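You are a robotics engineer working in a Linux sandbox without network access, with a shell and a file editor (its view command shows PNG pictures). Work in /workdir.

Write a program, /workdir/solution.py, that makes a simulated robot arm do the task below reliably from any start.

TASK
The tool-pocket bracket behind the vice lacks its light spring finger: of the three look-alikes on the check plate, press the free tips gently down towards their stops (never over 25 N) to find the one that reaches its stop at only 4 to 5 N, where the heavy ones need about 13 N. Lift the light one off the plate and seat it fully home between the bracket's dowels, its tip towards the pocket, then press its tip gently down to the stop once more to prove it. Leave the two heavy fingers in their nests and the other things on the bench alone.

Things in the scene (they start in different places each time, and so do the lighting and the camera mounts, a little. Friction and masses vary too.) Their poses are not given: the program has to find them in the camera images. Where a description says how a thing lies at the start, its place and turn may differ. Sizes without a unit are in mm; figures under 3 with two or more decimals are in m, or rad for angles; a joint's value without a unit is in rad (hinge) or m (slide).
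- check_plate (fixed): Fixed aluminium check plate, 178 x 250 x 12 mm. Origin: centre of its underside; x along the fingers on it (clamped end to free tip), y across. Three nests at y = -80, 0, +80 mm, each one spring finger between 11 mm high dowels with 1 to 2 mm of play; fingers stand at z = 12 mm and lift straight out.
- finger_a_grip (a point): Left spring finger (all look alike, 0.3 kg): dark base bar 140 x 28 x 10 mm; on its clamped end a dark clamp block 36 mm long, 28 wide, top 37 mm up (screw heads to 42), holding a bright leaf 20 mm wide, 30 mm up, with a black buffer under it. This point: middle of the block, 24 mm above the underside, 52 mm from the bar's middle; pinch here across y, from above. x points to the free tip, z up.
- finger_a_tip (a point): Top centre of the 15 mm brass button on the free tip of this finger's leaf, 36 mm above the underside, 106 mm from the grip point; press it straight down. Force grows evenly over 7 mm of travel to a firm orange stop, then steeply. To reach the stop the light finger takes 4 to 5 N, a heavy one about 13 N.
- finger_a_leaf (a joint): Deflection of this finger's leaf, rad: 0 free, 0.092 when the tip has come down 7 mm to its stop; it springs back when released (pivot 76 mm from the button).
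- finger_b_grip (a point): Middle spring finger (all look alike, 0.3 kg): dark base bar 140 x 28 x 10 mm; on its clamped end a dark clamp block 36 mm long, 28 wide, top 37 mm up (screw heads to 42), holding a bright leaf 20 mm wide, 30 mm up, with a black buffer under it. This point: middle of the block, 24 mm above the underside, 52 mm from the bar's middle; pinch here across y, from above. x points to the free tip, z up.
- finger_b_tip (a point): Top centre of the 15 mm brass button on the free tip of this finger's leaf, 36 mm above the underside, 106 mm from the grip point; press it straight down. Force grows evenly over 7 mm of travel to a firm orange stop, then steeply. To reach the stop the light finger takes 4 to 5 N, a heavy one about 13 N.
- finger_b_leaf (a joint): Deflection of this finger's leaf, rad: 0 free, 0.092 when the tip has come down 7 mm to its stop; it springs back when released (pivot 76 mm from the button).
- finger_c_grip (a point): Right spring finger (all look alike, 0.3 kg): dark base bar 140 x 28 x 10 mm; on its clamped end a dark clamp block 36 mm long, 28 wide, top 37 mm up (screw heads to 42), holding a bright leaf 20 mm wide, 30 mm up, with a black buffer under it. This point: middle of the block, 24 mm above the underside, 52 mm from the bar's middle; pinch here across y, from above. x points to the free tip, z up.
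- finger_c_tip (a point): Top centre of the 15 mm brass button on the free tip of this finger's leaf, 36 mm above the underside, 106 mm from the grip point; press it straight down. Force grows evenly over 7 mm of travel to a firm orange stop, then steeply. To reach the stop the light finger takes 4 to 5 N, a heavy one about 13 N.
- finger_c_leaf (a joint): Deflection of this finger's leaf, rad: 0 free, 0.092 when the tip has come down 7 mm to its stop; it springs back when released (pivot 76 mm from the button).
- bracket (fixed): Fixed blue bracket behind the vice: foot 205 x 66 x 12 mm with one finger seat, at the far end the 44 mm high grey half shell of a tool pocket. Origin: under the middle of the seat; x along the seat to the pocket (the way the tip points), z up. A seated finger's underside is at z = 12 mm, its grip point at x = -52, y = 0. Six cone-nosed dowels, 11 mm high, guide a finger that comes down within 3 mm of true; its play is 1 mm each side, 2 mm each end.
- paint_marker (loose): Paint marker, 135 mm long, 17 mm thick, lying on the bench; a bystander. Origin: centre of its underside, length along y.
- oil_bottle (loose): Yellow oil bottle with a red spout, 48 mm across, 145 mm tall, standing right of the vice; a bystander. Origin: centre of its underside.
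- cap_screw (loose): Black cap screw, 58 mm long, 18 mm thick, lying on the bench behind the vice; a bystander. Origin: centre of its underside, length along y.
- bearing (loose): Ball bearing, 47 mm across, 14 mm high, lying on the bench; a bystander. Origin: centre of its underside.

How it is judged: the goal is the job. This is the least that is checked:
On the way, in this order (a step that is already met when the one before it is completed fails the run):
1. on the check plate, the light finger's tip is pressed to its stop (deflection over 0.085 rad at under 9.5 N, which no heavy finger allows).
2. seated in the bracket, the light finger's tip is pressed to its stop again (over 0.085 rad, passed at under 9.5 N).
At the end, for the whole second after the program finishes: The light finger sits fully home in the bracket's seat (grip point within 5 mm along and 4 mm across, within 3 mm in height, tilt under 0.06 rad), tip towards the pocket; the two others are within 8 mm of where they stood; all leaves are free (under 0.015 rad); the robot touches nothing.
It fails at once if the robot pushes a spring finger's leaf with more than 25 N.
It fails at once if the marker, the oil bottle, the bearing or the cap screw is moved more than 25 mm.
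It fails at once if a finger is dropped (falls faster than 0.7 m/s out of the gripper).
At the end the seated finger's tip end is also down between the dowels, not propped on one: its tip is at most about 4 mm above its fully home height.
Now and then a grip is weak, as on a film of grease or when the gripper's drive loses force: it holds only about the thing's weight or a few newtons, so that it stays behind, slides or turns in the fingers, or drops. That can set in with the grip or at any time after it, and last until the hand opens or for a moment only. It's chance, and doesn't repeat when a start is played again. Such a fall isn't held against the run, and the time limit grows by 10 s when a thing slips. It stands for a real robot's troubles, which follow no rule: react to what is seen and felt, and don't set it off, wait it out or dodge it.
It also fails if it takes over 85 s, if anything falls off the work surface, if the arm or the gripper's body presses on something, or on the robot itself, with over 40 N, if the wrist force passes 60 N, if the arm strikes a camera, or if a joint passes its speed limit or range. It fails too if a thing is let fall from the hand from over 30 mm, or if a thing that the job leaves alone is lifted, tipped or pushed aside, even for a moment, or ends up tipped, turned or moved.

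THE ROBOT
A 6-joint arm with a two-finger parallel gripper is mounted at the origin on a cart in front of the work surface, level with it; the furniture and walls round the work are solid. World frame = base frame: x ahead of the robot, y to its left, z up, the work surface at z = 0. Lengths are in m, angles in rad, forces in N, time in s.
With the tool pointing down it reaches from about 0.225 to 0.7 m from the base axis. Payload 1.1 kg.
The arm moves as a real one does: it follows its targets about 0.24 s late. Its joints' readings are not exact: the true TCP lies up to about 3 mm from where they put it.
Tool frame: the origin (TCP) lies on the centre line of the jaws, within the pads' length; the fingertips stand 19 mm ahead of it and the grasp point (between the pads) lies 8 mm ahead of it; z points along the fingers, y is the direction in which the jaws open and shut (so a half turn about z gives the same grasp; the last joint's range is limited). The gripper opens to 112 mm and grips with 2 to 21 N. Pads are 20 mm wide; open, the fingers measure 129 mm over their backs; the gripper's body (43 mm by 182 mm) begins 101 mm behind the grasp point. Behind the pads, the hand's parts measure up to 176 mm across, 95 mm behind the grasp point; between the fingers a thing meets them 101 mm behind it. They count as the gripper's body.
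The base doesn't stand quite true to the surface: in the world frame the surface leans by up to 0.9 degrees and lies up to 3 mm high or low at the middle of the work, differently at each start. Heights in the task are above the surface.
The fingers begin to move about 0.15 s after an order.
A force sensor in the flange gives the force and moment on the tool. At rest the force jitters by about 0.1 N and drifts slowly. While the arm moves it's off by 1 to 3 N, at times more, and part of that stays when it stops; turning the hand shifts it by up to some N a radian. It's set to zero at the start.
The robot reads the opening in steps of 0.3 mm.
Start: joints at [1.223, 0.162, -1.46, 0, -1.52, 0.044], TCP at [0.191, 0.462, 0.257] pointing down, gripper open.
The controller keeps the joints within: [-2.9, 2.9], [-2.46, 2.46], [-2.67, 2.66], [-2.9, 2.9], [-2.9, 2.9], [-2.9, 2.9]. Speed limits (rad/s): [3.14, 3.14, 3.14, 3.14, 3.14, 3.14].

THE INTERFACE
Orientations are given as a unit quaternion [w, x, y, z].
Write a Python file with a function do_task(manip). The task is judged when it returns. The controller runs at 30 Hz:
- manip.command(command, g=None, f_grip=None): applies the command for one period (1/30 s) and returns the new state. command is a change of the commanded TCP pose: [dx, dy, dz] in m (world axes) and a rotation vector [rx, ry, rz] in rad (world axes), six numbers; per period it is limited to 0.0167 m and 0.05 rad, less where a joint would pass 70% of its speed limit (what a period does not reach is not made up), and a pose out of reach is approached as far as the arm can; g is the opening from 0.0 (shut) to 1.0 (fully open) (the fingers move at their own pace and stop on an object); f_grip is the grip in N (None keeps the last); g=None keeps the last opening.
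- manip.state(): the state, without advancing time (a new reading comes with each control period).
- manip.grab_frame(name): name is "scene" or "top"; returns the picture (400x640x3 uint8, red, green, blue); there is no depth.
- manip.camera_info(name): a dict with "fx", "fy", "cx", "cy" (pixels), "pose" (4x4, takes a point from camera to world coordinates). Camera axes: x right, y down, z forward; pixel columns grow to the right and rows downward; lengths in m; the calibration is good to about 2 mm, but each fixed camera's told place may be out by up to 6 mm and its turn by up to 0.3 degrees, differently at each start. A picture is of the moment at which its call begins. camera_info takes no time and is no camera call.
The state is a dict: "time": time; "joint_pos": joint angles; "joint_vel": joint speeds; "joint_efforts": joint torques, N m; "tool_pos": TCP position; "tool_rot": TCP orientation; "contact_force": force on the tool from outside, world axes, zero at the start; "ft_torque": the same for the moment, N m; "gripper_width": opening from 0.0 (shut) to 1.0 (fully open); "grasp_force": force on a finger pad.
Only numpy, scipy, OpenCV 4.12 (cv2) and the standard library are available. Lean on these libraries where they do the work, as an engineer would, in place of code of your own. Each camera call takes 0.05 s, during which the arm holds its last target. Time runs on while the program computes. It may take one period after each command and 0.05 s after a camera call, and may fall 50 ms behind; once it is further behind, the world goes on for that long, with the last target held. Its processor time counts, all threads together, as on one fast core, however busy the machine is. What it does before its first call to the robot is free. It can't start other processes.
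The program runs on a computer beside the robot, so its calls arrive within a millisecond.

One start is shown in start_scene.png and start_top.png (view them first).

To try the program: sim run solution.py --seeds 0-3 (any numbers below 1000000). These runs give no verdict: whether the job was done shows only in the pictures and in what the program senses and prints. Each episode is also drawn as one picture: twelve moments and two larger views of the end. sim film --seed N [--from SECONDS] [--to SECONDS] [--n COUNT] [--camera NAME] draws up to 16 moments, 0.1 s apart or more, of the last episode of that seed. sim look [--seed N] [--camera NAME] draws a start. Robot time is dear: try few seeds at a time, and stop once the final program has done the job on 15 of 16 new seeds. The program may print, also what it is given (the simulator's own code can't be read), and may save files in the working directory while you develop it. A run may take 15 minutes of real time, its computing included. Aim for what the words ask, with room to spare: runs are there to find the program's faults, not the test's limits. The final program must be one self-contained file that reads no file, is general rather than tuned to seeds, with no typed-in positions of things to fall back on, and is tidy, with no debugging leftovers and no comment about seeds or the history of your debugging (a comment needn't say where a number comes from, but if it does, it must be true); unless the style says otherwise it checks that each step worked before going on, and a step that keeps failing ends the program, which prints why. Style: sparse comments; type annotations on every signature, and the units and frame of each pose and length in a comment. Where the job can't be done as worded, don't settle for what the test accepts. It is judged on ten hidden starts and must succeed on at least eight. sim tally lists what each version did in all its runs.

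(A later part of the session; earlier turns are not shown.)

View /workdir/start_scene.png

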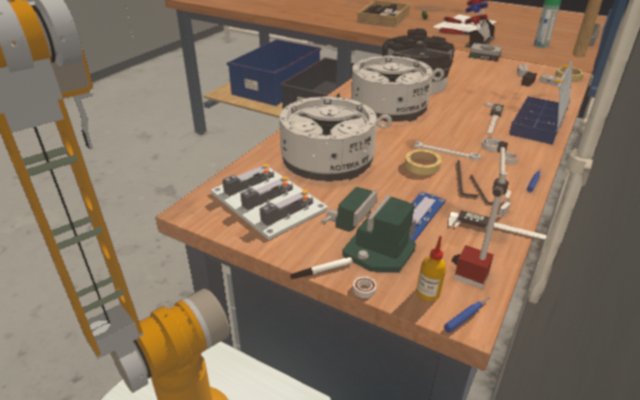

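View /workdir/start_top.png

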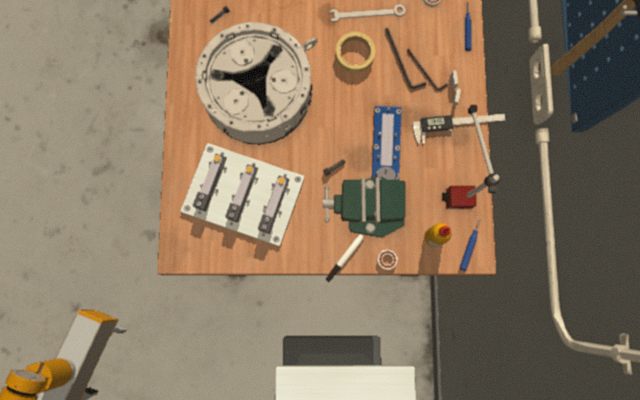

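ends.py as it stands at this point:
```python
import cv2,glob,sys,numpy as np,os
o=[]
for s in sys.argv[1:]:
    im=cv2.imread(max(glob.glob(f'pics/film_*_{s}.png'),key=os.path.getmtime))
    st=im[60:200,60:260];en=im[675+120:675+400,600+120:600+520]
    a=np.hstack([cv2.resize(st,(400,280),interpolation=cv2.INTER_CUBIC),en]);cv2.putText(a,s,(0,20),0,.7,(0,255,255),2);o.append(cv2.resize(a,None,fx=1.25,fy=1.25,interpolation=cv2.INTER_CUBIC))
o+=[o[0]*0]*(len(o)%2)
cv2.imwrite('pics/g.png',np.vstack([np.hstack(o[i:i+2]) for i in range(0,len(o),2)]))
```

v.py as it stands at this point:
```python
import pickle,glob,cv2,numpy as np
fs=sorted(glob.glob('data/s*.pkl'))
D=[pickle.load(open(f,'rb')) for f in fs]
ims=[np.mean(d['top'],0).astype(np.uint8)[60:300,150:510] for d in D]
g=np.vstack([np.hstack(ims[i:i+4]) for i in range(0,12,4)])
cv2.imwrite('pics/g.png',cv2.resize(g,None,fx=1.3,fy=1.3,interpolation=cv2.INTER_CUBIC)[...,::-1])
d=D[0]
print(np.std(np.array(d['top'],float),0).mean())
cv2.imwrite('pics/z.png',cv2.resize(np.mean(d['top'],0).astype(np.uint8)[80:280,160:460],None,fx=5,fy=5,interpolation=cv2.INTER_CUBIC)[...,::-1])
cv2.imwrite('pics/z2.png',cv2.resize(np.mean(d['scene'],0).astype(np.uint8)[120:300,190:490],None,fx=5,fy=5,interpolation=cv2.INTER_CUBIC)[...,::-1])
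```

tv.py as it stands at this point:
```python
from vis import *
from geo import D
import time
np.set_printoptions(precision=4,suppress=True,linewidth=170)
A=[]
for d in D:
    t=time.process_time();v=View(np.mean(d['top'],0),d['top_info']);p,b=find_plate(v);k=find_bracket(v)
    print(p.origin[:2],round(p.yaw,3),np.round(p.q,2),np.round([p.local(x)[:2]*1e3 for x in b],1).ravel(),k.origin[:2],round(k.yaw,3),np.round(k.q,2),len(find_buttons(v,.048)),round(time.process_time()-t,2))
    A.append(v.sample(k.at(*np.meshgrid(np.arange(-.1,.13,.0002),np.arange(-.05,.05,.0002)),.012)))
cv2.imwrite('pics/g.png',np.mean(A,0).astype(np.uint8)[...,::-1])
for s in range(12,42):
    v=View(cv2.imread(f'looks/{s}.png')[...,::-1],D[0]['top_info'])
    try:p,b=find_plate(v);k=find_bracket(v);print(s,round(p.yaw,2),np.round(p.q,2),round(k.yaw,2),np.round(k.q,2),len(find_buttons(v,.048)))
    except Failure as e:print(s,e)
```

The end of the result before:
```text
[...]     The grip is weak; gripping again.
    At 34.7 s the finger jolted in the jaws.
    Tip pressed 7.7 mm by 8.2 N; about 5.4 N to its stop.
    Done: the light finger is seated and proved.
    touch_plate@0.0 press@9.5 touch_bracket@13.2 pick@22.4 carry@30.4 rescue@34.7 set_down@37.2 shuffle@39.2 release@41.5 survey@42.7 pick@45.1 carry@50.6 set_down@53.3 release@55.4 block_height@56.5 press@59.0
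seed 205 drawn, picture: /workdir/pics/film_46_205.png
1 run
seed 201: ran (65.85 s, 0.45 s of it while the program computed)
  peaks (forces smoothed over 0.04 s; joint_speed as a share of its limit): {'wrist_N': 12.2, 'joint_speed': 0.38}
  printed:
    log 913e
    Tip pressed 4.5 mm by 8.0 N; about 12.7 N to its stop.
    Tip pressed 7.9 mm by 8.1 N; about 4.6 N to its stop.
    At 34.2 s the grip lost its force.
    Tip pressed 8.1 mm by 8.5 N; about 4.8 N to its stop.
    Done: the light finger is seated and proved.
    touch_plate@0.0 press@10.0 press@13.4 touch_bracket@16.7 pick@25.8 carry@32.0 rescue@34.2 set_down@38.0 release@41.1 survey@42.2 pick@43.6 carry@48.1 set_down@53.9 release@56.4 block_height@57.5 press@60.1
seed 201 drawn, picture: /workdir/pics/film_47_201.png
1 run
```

```bash
cd /workdir; sed -n 1,72p solution.py; md5sum solution.py; sim run solution.py --seeds 300-307 | grep -v drawn; python3 ends.py 300 301 302 303 304 305 306 307
```

View /workdir/pics/g.png

```text
"""Find the light spring finger by feel, seat it in the bracket and prove it.

Lengths are in m, angles in rad, forces in N. "World" is the robot's base frame as its
joint readings give it; "seen" is the same frame as the top camera gives it, some mm off.
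A tool pose is [x, y, z, yaw, tilt]: the TCP in the world, the turn of the downward-pointing
tool about world z (not wrapped, so that it follows the last joint) and its lean about the jaw axis.
"""
from __future__ import annotations

import itertools
from collections import deque
from dataclasses import dataclass
from typing import Any

import cv2
import numpy as np
from scipy.ndimage import map_coordinates, uniform_filter1d
from scipy.optimize import least_squares
from scipy.spatial.transform import Rotation

Array = np.ndarray
UP = np.array([0.0, 0.0, 1.0])
POINT = np.zeros((1, 2))

# Robot; lengths in m along the tool's or the links' own axes.
RATE = 30
START_JOINTS = np.array([1.223, 0.162, -1.46, 0.0, -1.52, 0.044])
LINKS = (("z", 1, (0, 0.0145, 0.1973)), ("y", 1, (0, 0, 0.3835)), ("y", -1, (0, 0, 0.4384)),
         ("z", 1, (0, -0.0365, 0)), ("y", -1, (0, 0, 0)), ("z", 1, (0, 0, 0.2962)))
LAST_JOINT_LIMIT = 2.87
EASY_REACH = 0.70
FULL_OPENING = 0.112
PICK_OPENING = 0.056
FINGERTIP = 0.019
GRASP_POINT = 0.008
SHUT_TIP_HALF = (0.010, 0.008)
GRIP_FORCE = 21.0
JOLT = 0.23  # N m, sudden change of the wrist moment that betrays a slip

# Spring finger; m in its own frame: origin under the middle of the bar, x to the tip, z up.
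FINGER_HALF = 0.070
FINGER_WIDTH = 0.028
BLOCK_Z = 0.037
TRAVEL = 0.007
FIT_BIAS = 0.001  # a line through a press's forces puts the free tip about this much too high
PRESS_FORCE = 7.5  # N; holds the light tip on its stop and a heavy one well short of it
TIP_X = 0.054
BUTTON_Z = 0.036
GRIP_X = -0.047  # 5 mm ahead of the block's middle, nearer the centre of mass
GRIP_Z = 0.024

# Fixtures; m in their own frames, origin on the bench.
DECK = 0.012
DOWEL_TOP = 0.023
PLATE_HALF = (0.089, 0.125)
NEST_PITCH = 0.080
NESTS = (NEST_PITCH, 0.0, -NEST_PITCH)
SEAT_HALF = (0.072, 0.015)
SIDE_DOWEL_X = 0.045
BRACKET_REAR = 0.083

CARRY_Z = 0.066  # m above the bench, underside of a carried finger; clears the other fingers
CRUISE_Z = 0.18  # m, world height of the TCP that clears the bulky things
LOOKOUT = np.array([0.25, 0.08, 0.19])  # m, world TCP position that leaves the top camera's view free
LEVEL = 0.004  # m; an end that stands higher than this over home is propped on a dowel
ATTEMPTS = 4

# Plan view of the workspace: corner in m (seen frame), size in cells of 1 mm.
MAP_ORIGIN = np.array([0.30, -0.32])
MAP_SIZE = (620, 800)


4e52027f50d441eee14520782bfcfe26  solution.py
seed 300: ran (47.42 s, 0.23 s of it while the program computed)
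  peaks (forces smoothed over 0.04 s; joint_speed as a share of its limit): {'wrist_N': 9.4, 'joint_speed': 0.37}
  printed:
    Tip pressed 4.2 mm by 8.0 N; about 13.1 N to its stop.
    Tip pressed 7.7 mm by 8.1 N; about 5.2 N to its stop.
    Tip pressed 8.0 mm by 7.9 N; about 4.8 N to its stop.
    Done: the light finger is seated and proved.
seed 301: ran (64.43 s, 0.24 s of it while the program computed)
  peaks (forces smoothed over 0.04 s; joint_speed as a share of its limit): {'wrist_N': 10.8, 'joint_speed': 0.47}
  printed:
    Tip pressed 4.8 mm by 7.8 N; about 9.9 N to its stop.
    Tip pressed 4.2 mm by 8.2 N; about 14.0 N to its stop.
    Tip pressed 8.5 mm by 7.8 N; about 4.5 N to its stop.
    Tip pressed 7.9 mm by 8.1 N; about 5.2 N to its stop.
    Done: the light finger is seated and proved.
seed 302: ran (45.68 s, 0.3 s of it while the program computed)
  peaks (forces smoothed over 0.04 s; joint_speed as a share of its limit): {'wrist_N': 10.08, 'joint_speed': 0.36}
  printed:
    Tip pressed 8.7 mm by 8.1 N; about 4.2 N to its stop.
    Tip pressed 7.0 mm by 8.1 N; about 5.7 N to its stop.
    Done: the light finger is seated and proved.
seed 303: ran (50.46 s, 0.28 s of it while the program computed)
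  peaks (forces smoothed over 0.04 s; joint_speed as a share of its limit): {'wrist_N': 9.92, 'joint_speed': 0.39}
  printed:
    Tip pressed 4.5 mm by 7.8 N; about 12.1 N to its stop.
    Tip pressed 4.3 mm by 7.9 N; about 11.1 N to its stop.
    Tip pressed 8.0 mm by 8.1 N; about 5.3 N to its stop.
    Tip pressed 11.4 mm by 8.2 N; about 3.5 N to its stop.
    Done: the light finger is seated and proved.
seed 304: ran (60.19 s, 0.31 s of it while the program computed)
  peaks (forces smoothed over 0.04 s; joint_speed as a share of its limit): {'wrist_N': 10.47, 'joint_speed': 0.46}
  printed:
    Tip pressed 4.6 mm by 7.8 N; about 10.8 N to its stop.
    Tip pressed 8.7 mm by 8.1 N; about 3.9 N to its stop.
    Tip pressed 7.5 mm by 8.0 N; about 5.5 N to its stop.
    Done: the light finger is seated and proved.
seed 305: ran (65.47 s, 0.18 s of it while the program computed)
  peaks (forces smoothed over 0.04 s; joint_speed as a share of its limit): {'wrist_N': 10.37, 'joint_speed': 0.46}
  printed:
    Tip pressed 4.4 mm by 7.6 N; about 11.6 N to its stop.
    Tip pressed 4.6 mm by 7.6 N; about 11.6 N to its stop.
    Tip pressed 7.6 mm by 8.1 N; about 5.6 N to its stop.
    The grip is weak; gripping again.
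    Tip pressed 7.5 mm by 8.4 N; about 5.5 N to its stop.
    Done: the light finger is seated and proved.
seed 306: ran (50.71 s, 0.26 s of it while the program computed)
  peaks (forces smoothed over 0.04 s; joint_speed as a share of its limit): {'wrist_N': 9.25, 'joint_speed': 0.4}
  printed:
    Tip pressed 4.1 mm by 7.7 N; about 13.6 N to its stop.
    Tip pressed 4.6 mm by 7.9 N; about 12.0 N to its stop.
    Tip pressed 7.0 mm by 8.1 N; about 5.0 N to its stop.
    Tip pressed 8.6 mm by 8.1 N; about 4.2 N to its stop.
    Done: the light finger is seated and proved.
seed 307: ran (59.07 s, 0.28 s of it while the program computed)
  peaks (forces smoothed over 0.04 s; joint_speed as a share of its limit): {'wrist_N': 9.7, 'joint_speed': 0.46}
  printed:
    Tip pressed 8.1 mm by 8.3 N; about 5.0 N to its stop.
    Tip pressed 8.3 mm by 7.6 N; about 4.9 N to its stop.
    Done: the light finger is seated and proved.
8 run
```

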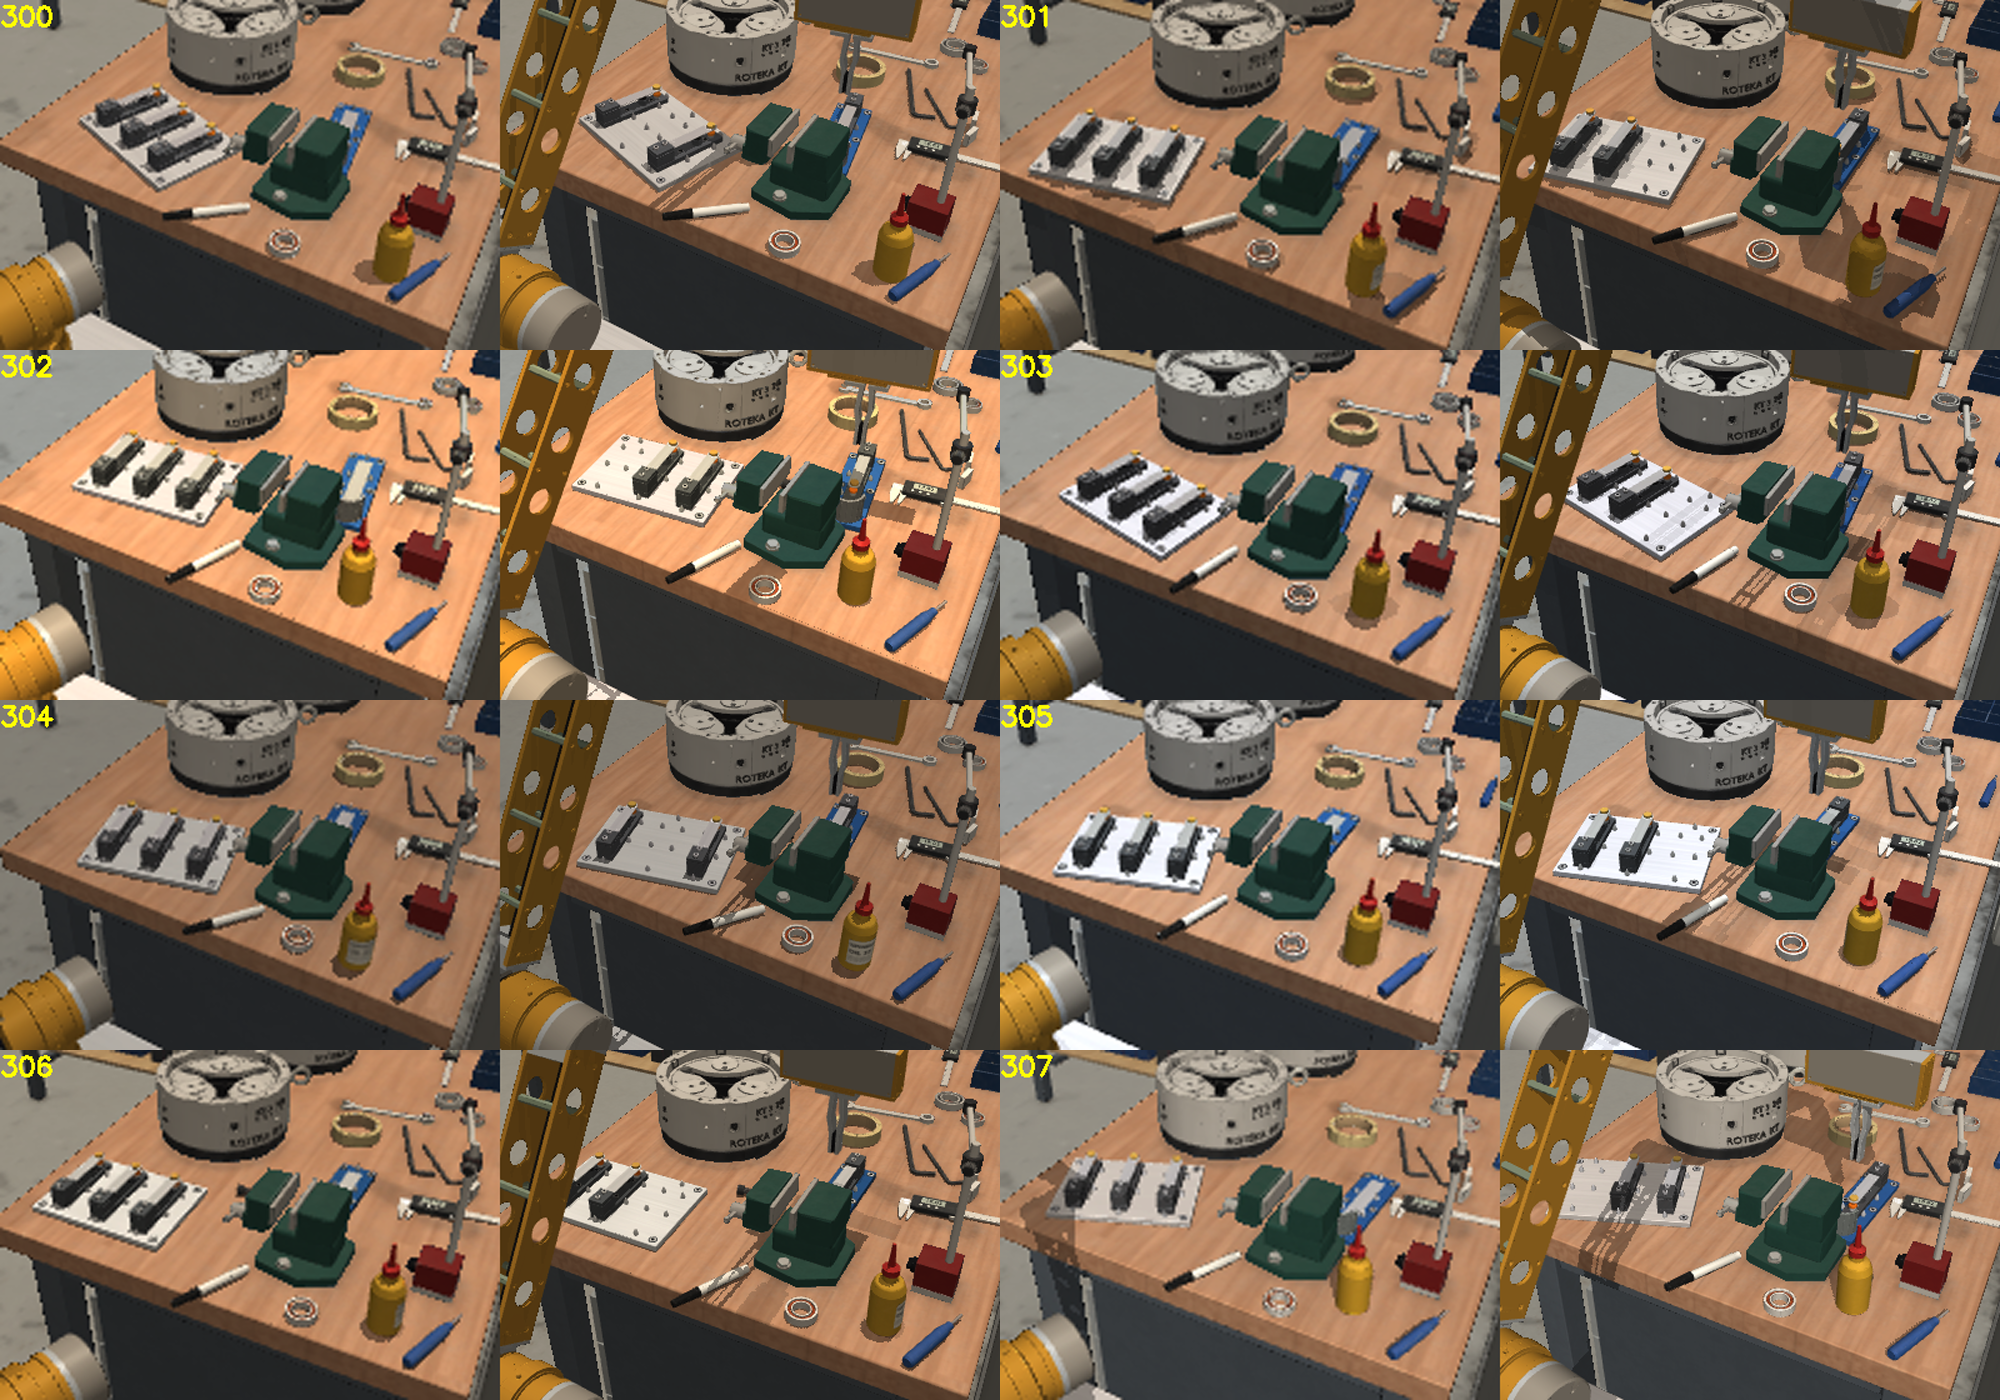

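```bash
cd /workdir; sim run solution.py --seeds 308-315 | grep -v drawn; python3 ends.py 308 309 310 311 312 313 314 315; md5sum solution.py; sim tally | tail -3
python3 - <<'E'
import cv2,glob,os,numpy as np
o=[]
for s in range(300,316):
    im=cv2.imread(max(glob.glob(f'pics/film_*_{s}.png'),key=os.path.getmtime))[675:]
    a=cv2.resize(im[150:290,930:1070],(480,480),interpolation=cv2.INTER_CUBIC);cv2.putText(a,str(s),(0,20),0,.7,(0,255,255),2);o.append(a)
cv2.imwrite('pics/z.png',np.vstack([np.hstack(o[i:i+4]) for i in range(0,16,4)]))
E
```

View /workdir/pics/g.png

View /workdir/pics/z.png

```text
seed 308: ran (51.16 s, 0.24 s of it while the program computed)
  peaks (forces smoothed over 0.04 s; joint_speed as a share of its limit): {'wrist_N': 9.68, 'joint_speed': 0.38}
  printed:
    Tip pressed 4.1 mm by 7.7 N; about 13.1 N to its stop.
    Tip pressed 4.4 mm by 7.9 N; about 12.8 N to its stop.
    Tip pressed 8.2 mm by 8.4 N; about 4.3 N to its stop.
    Tip pressed 7.7 mm by 7.8 N; about 5.2 N to its stop.
    Done: the light finger is seated and proved.
seed 309: ran (47.9 s, 0.22 s of it while the program computed)
  peaks (forces smoothed over 0.04 s; joint_speed as a share of its limit): {'wrist_N': 9.92, 'joint_speed': 0.37}
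  printed:
    Tip pressed 4.4 mm by 7.8 N; about 13.2 N to its stop.
    Tip pressed 8.3 mm by 8.2 N; about 5.0 N to its stop.
    Tip pressed 8.3 mm by 8.2 N; about 4.8 N to its stop.
    Done: the light finger is seated and proved.
seed 310: ran (48.49 s, 0.24 s of it while the program computed)
  peaks (forces smoothed over 0.04 s; joint_speed as a share of its limit): {'wrist_N': 9.97, 'joint_speed': 0.38}
  printed:
    Tip pressed 4.4 mm by 7.6 N; about 13.2 N to its stop.
    Tip pressed 7.7 mm by 8.0 N; about 4.5 N to its stop.
    Tip pressed 9.8 mm by 8.4 N; about 4.8 N to its stop.
    Done: the light finger is seated and proved.
seed 311: ran (55.37 s, 0.33 s of it while the program computed)
  peaks (forces smoothed over 0.04 s; joint_speed as a share of its limit): {'wrist_N': 9.32, 'joint_speed': 0.38}
  printed:
    Tip pressed 4.6 mm by 8.1 N; about 11.8 N to its stop.
    Tip pressed 8.4 mm by 8.4 N; about 4.9 N to its stop.
    At 32.3 s the finger slipped out of the jaws.
    Tip pressed 10.0 mm by 8.6 N; about 4.5 N to its stop.
    Done: the light finger is seated and proved.
seed 312: ran (45.81 s, 0.26 s of it while the program computed)
  peaks (forces smoothed over 0.04 s; joint_speed as a share of its limit): {'wrist_N': 10.23, 'joint_speed': 0.36}
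  printed:
    Tip pressed 7.8 mm by 8.0 N; about 5.5 N to its stop.
    Tip pressed 7.9 mm by 8.3 N; about 4.9 N to its stop.
    Done: the light finger is seated and proved.
seed 313: ran (65.53 s, 0.24 s of it while the program computed)
  peaks (forces smoothed over 0.04 s; joint_speed as a share of its limit): {'wrist_N': 9.48, 'joint_speed': 0.47}
  printed:
    Tip pressed 4.3 mm by 7.9 N; about 13.8 N to its stop.
    Tip pressed 4.7 mm by 8.3 N; about 10.6 N to its stop.
    Tip pressed 8.5 mm by 8.5 N; about 4.2 N to its stop.
    The grip is weak; gripping again.
    Tip pressed 8.9 mm by 8.3 N; about 4.4 N to its stop.
    Done: the light finger is seated and proved.
seed 314: ran (45.72 s, 0.13 s of it while the program computed)
  peaks (forces smoothed over 0.04 s; joint_speed as a share of its limit): {'wrist_N': 9.12, 'joint_speed': 0.36}
  printed:
    Tip pressed 7.8 mm by 8.5 N; about 5.1 N to its stop.
    Tip pressed 8.1 mm by 8.0 N; about 4.9 N to its stop.
    Done: the light finger is seated and proved.
seed 315: ran (50.04 s, 0.23 s of it while the program computed)
  peaks (forces smoothed over 0.04 s; joint_speed as a share of its limit): {'wrist_N': 9.18, 'joint_speed': 0.38}
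  printed:
    Tip pressed 4.2 mm by 7.8 N; about 13.2 N to its stop.
    Tip pressed 4.0 mm by 7.8 N; about 15.2 N to its stop.
    Tip pressed 8.8 mm by 8.5 N; about 4.2 N to its stop.
    Tip pressed 8.8 mm by 7.9 N; about 4.2 N to its stop.
    Done: the light finger is seated and proved.
8 run
4e52027f50d441eee14520782bfcfe26  solution.py
version 13, dev.py: 3 runs, on seeds 201,204-205; peak wrist force 10 N, highest fall 13 mm, largest shift of a thing to be left alone 463 mm
version 14, dev.py: 2 runs, on seeds 201,205; peak wrist force 13 N, highest fall 11 mm, largest shift of a thing to be left alone 462 mm
version 15, solution.py as it stands: 16 runs, on seeds 300-315; peak wrist force 11 N, highest fall 1 mm, largest shift of a thing to be left alone 490 mm
```

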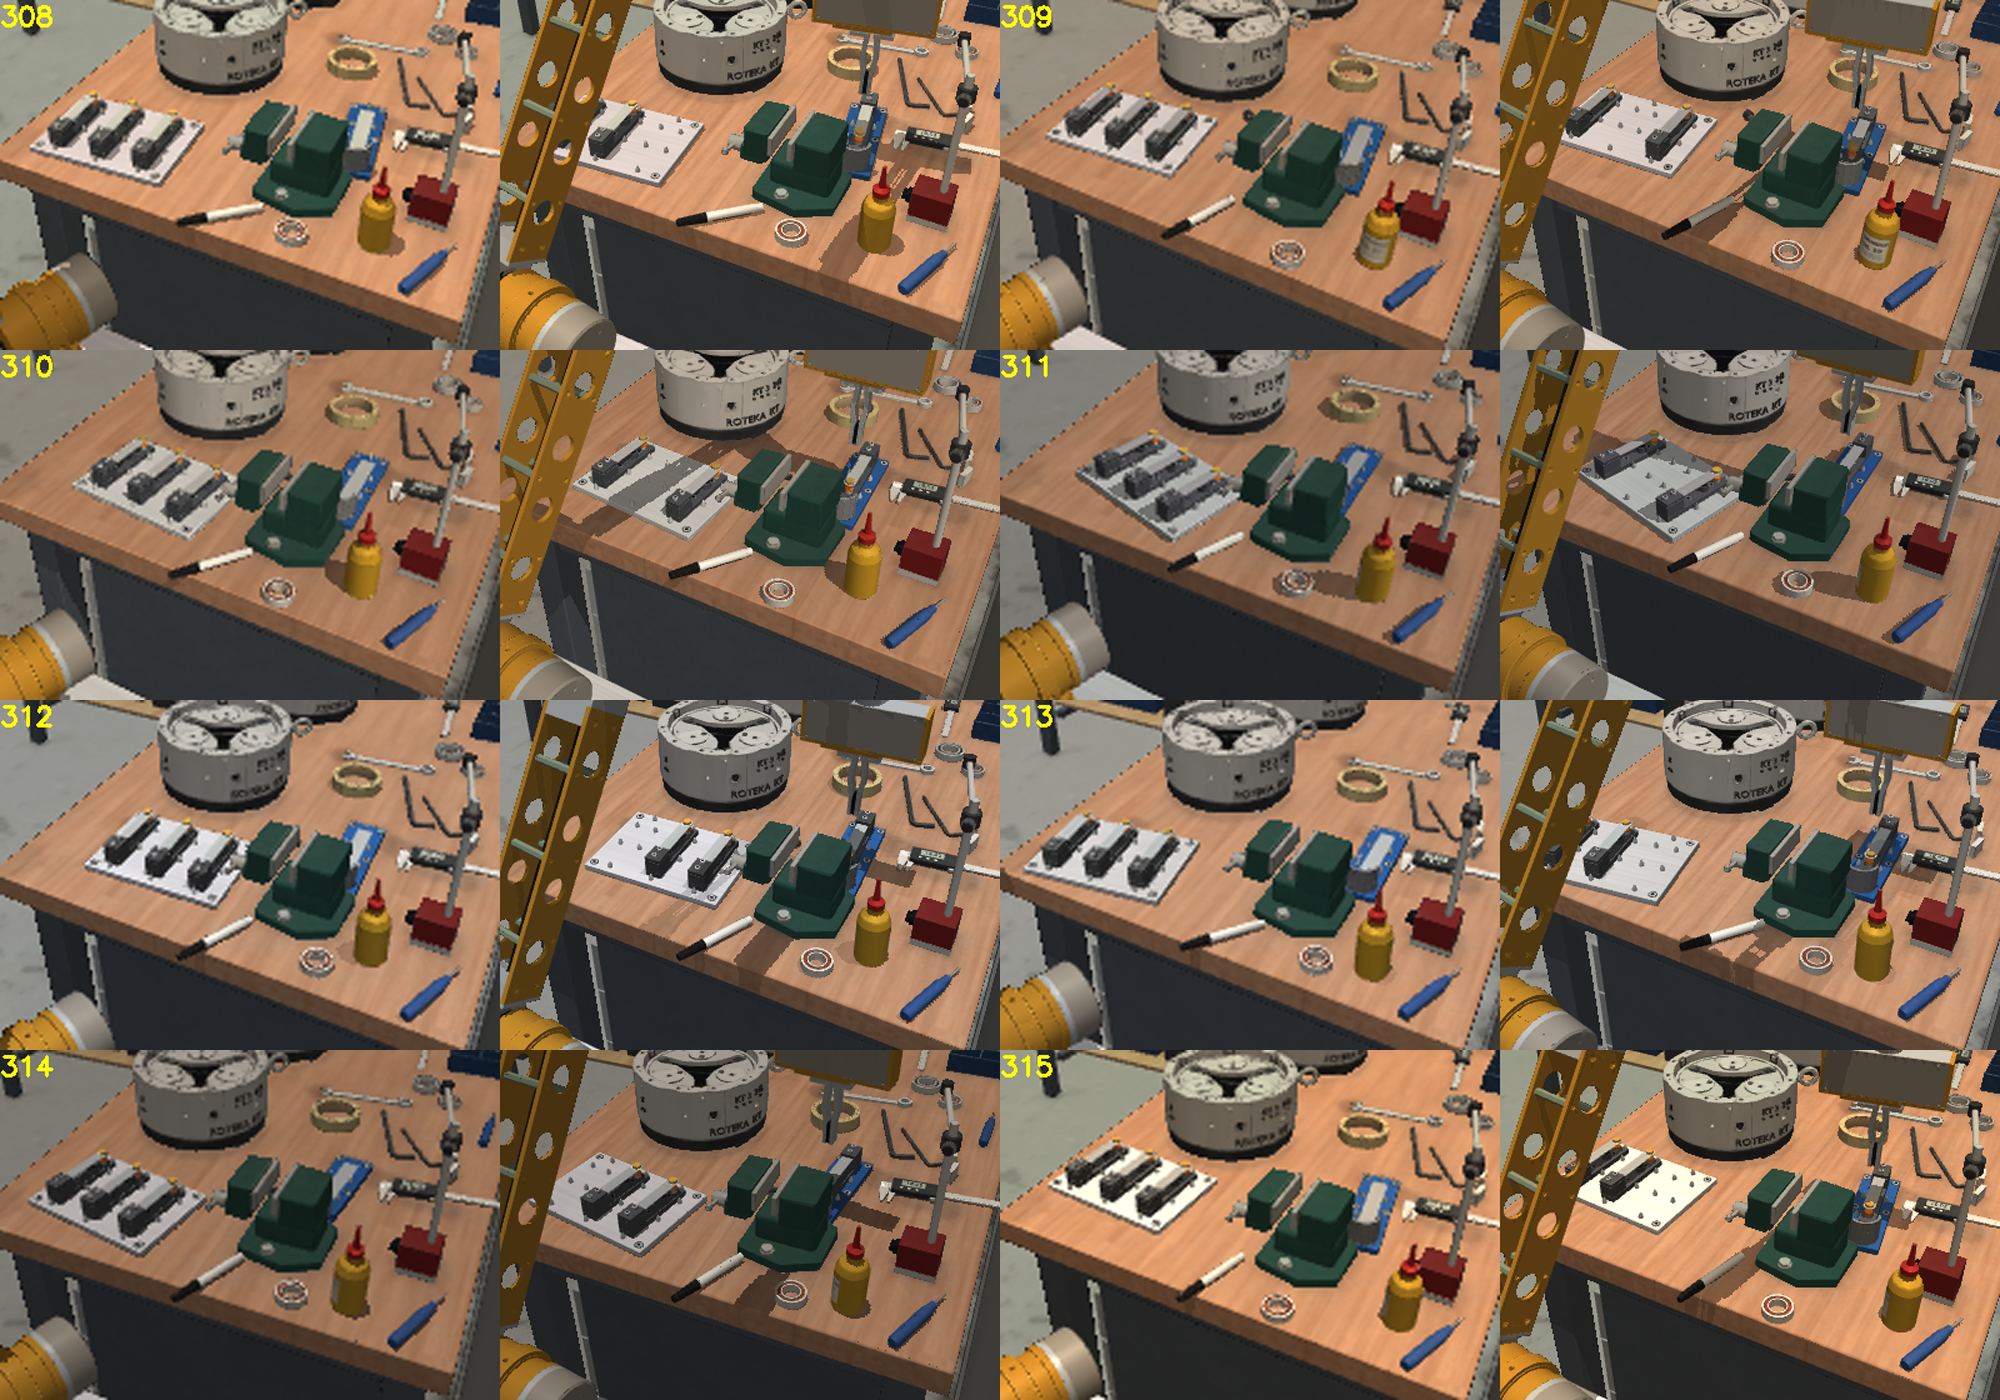

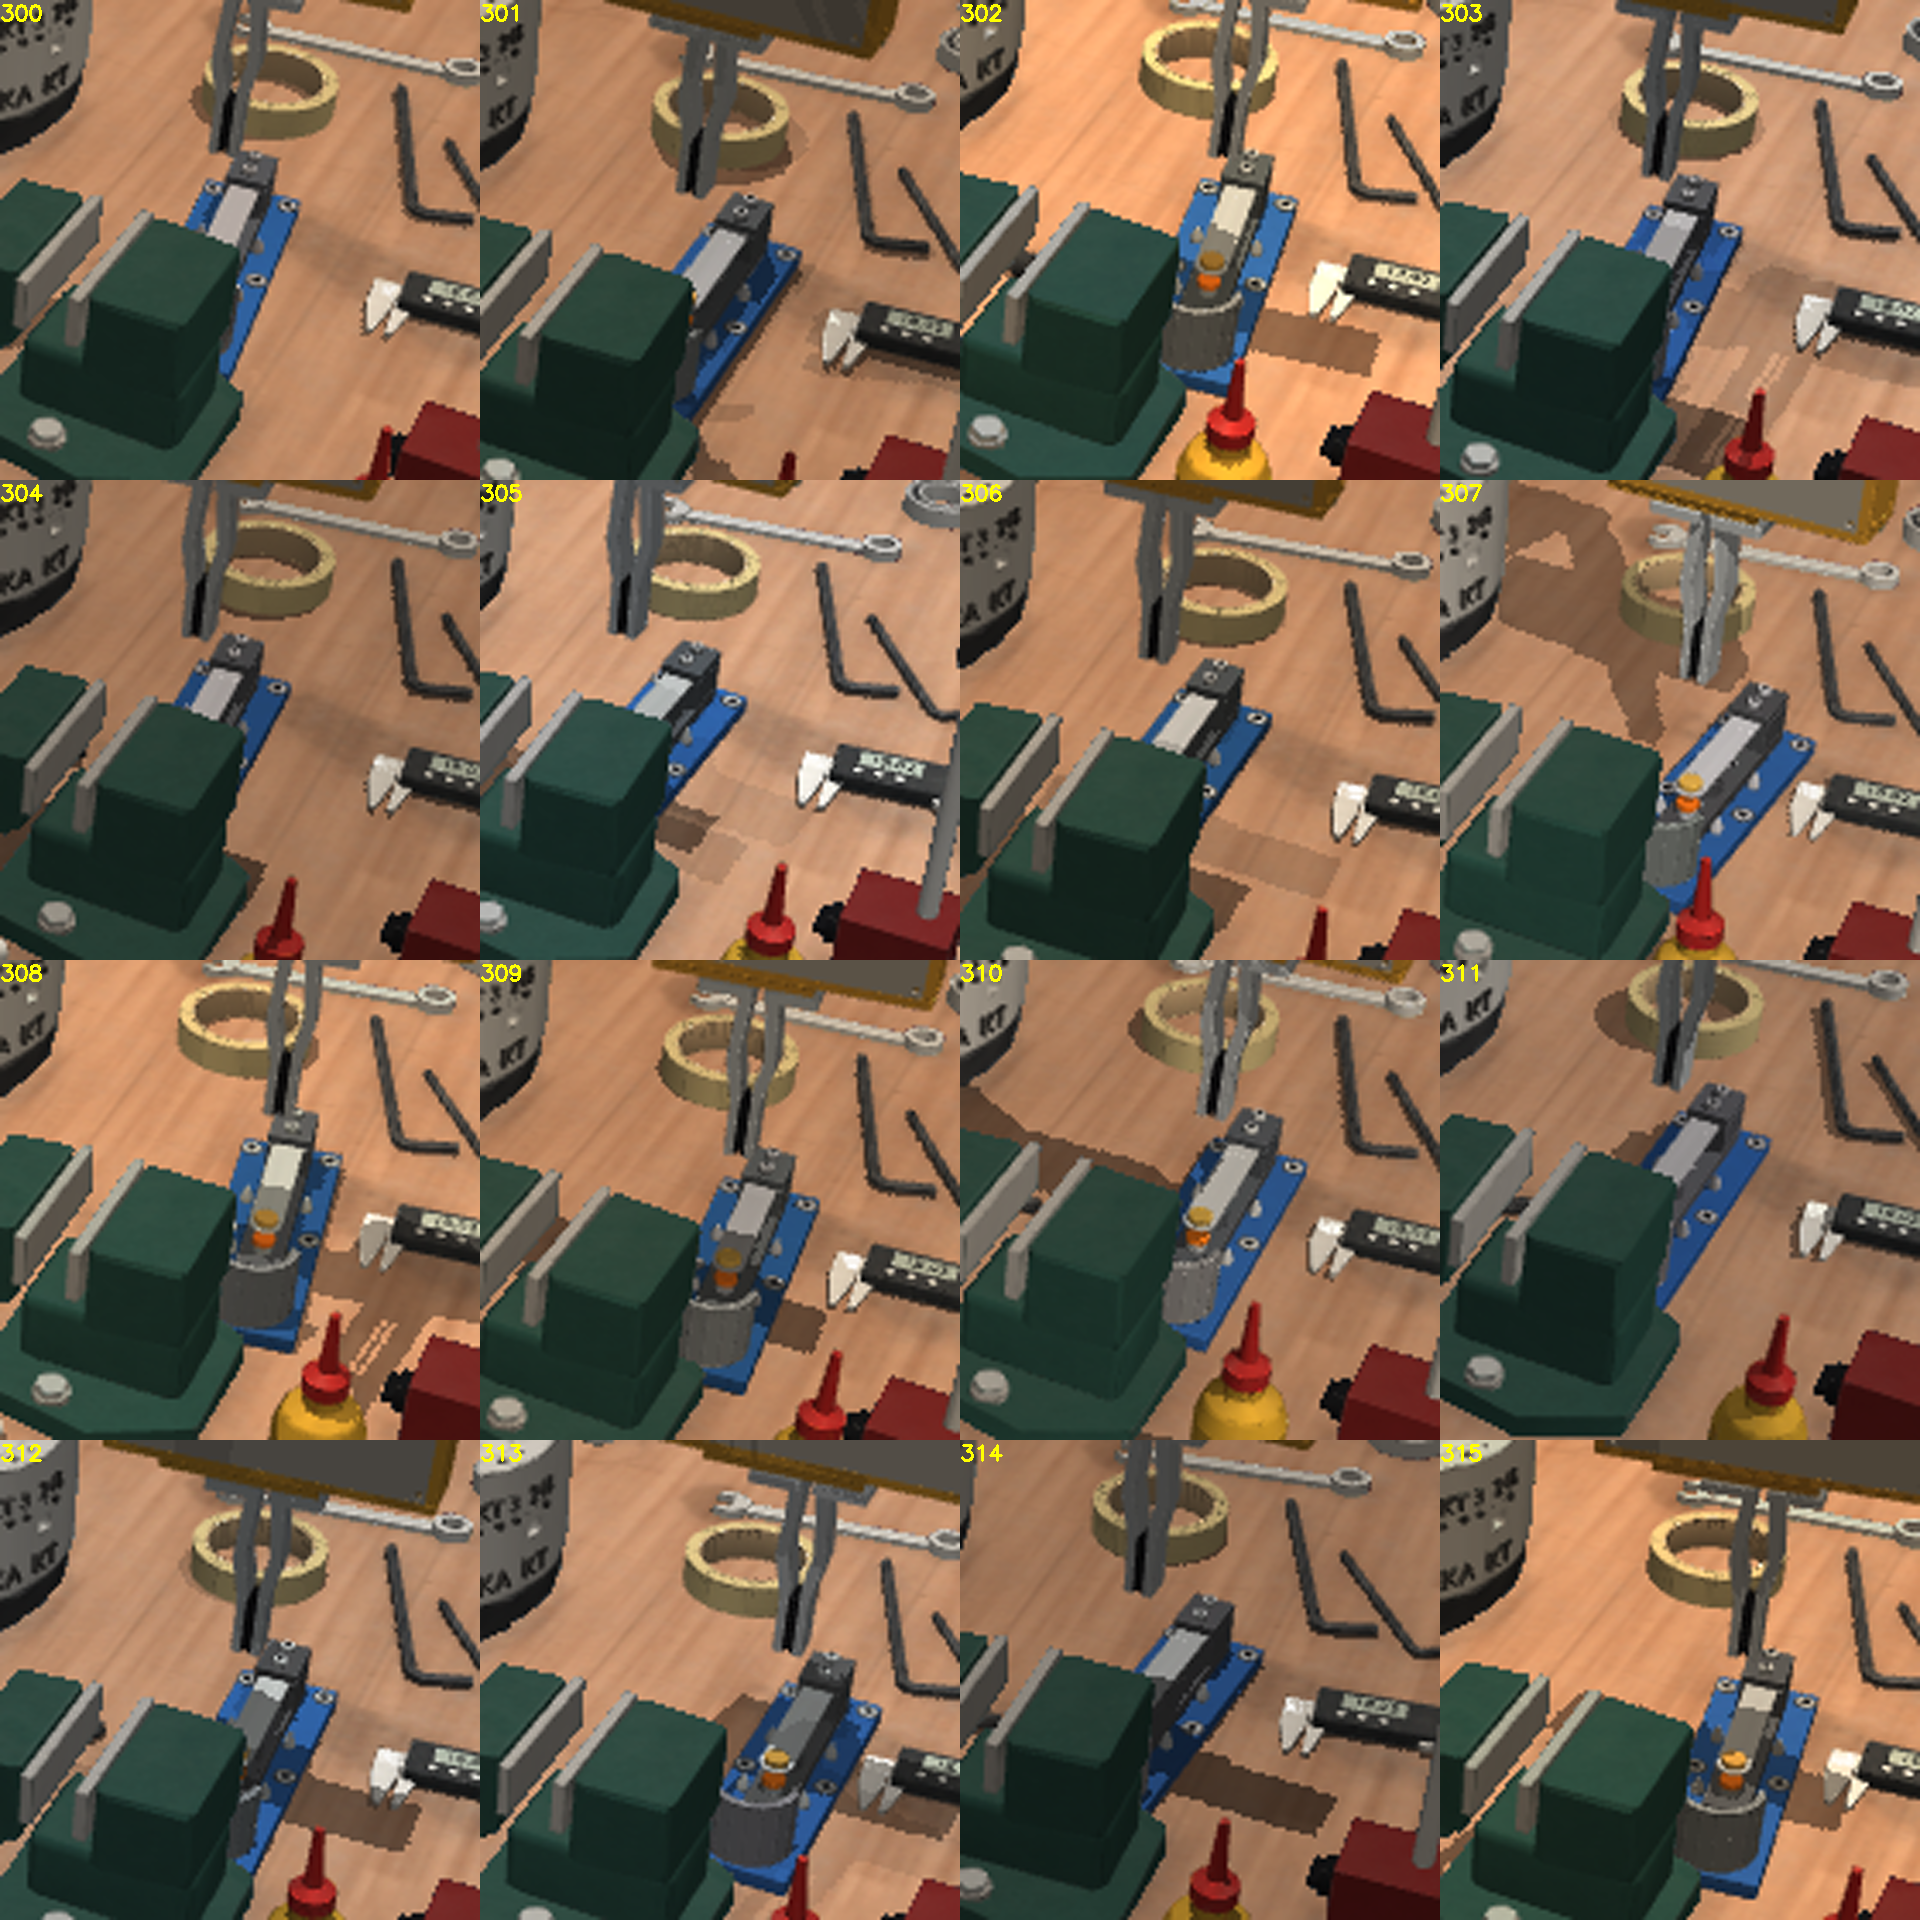

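```bash
cd /workdir; for s in $(seq 300 315); do f=$(sim look --seed $s --camera top | sed 's/.*: //'); cp $f looks/$s.png; done; python3 - <<'E'
import cv2,glob,os,numpy as np
o=[]
for s in range(300,316):
    e=cv2.imread(max(glob.glob(f'pics/film_*_{s}.png'),key=os.path.getmtime))[675:,:600]
    b=cv2.resize(cv2.imread(f'looks/{s}.png'),(720,450))[:,60:660]
    a=np.hstack([x[120:320,130:380] for x in (b,e)]);cv2.putText(a,str(s),(0,20),0,.6,(0,255,255),2);o.append(a)
cv2.imwrite('pics/z.png',np.vstack([np.hstack(o[i:i+4]) for i in range(0,16,4)]))
E
```

View /workdir/pics/z.png

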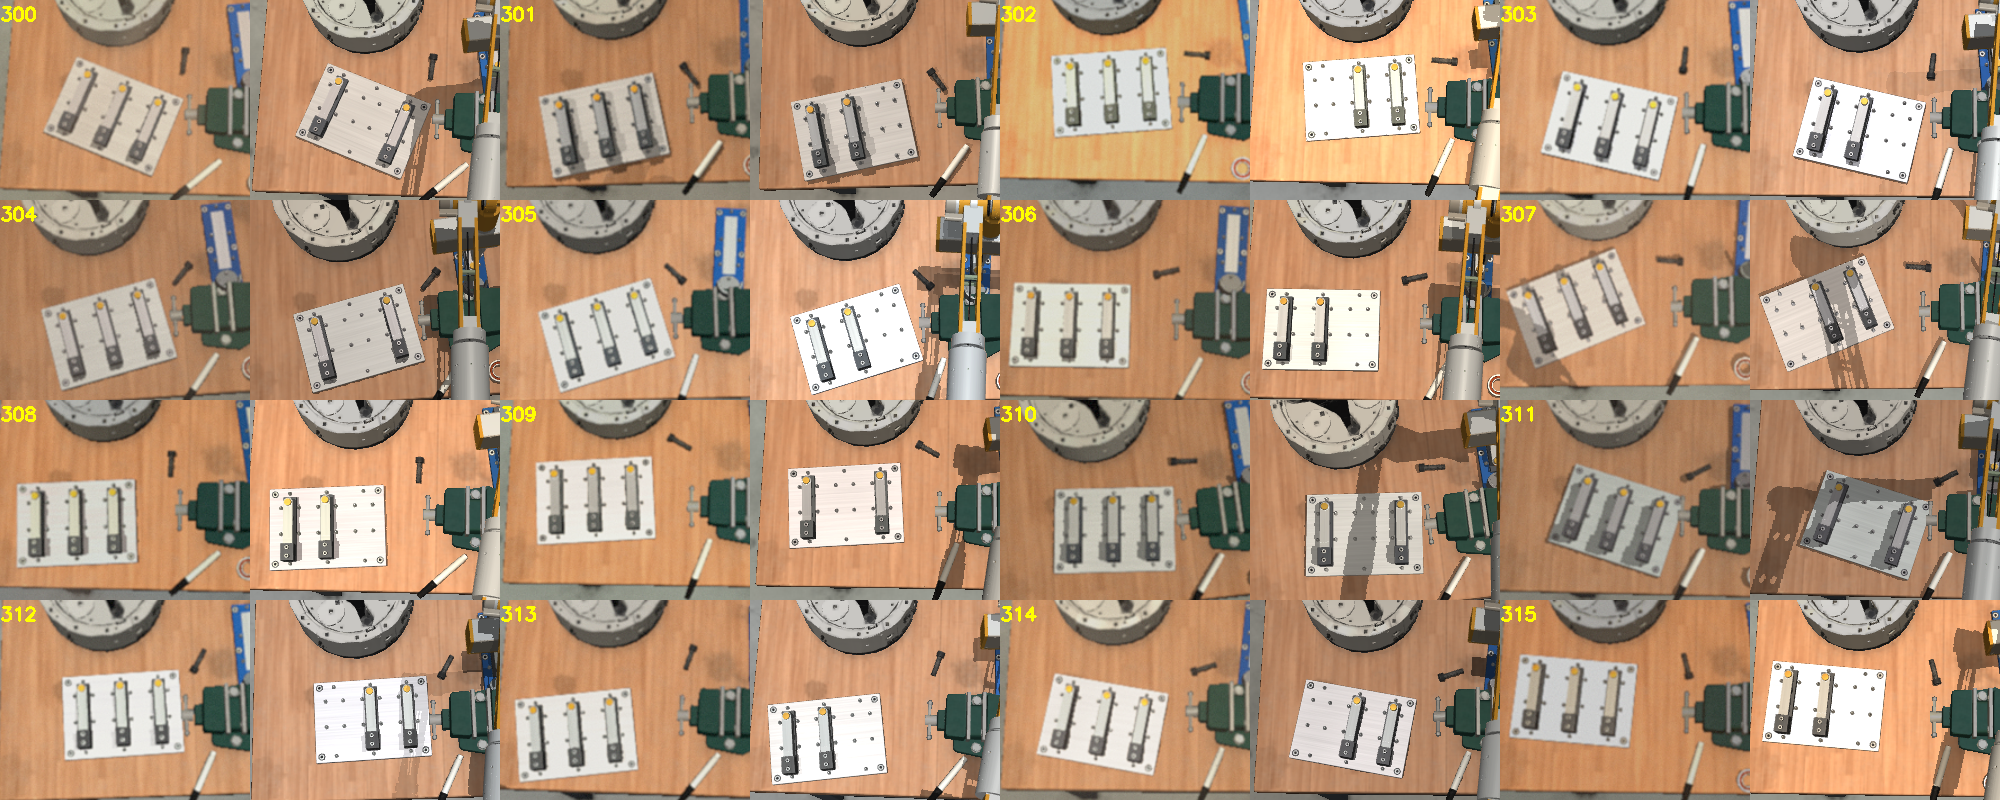

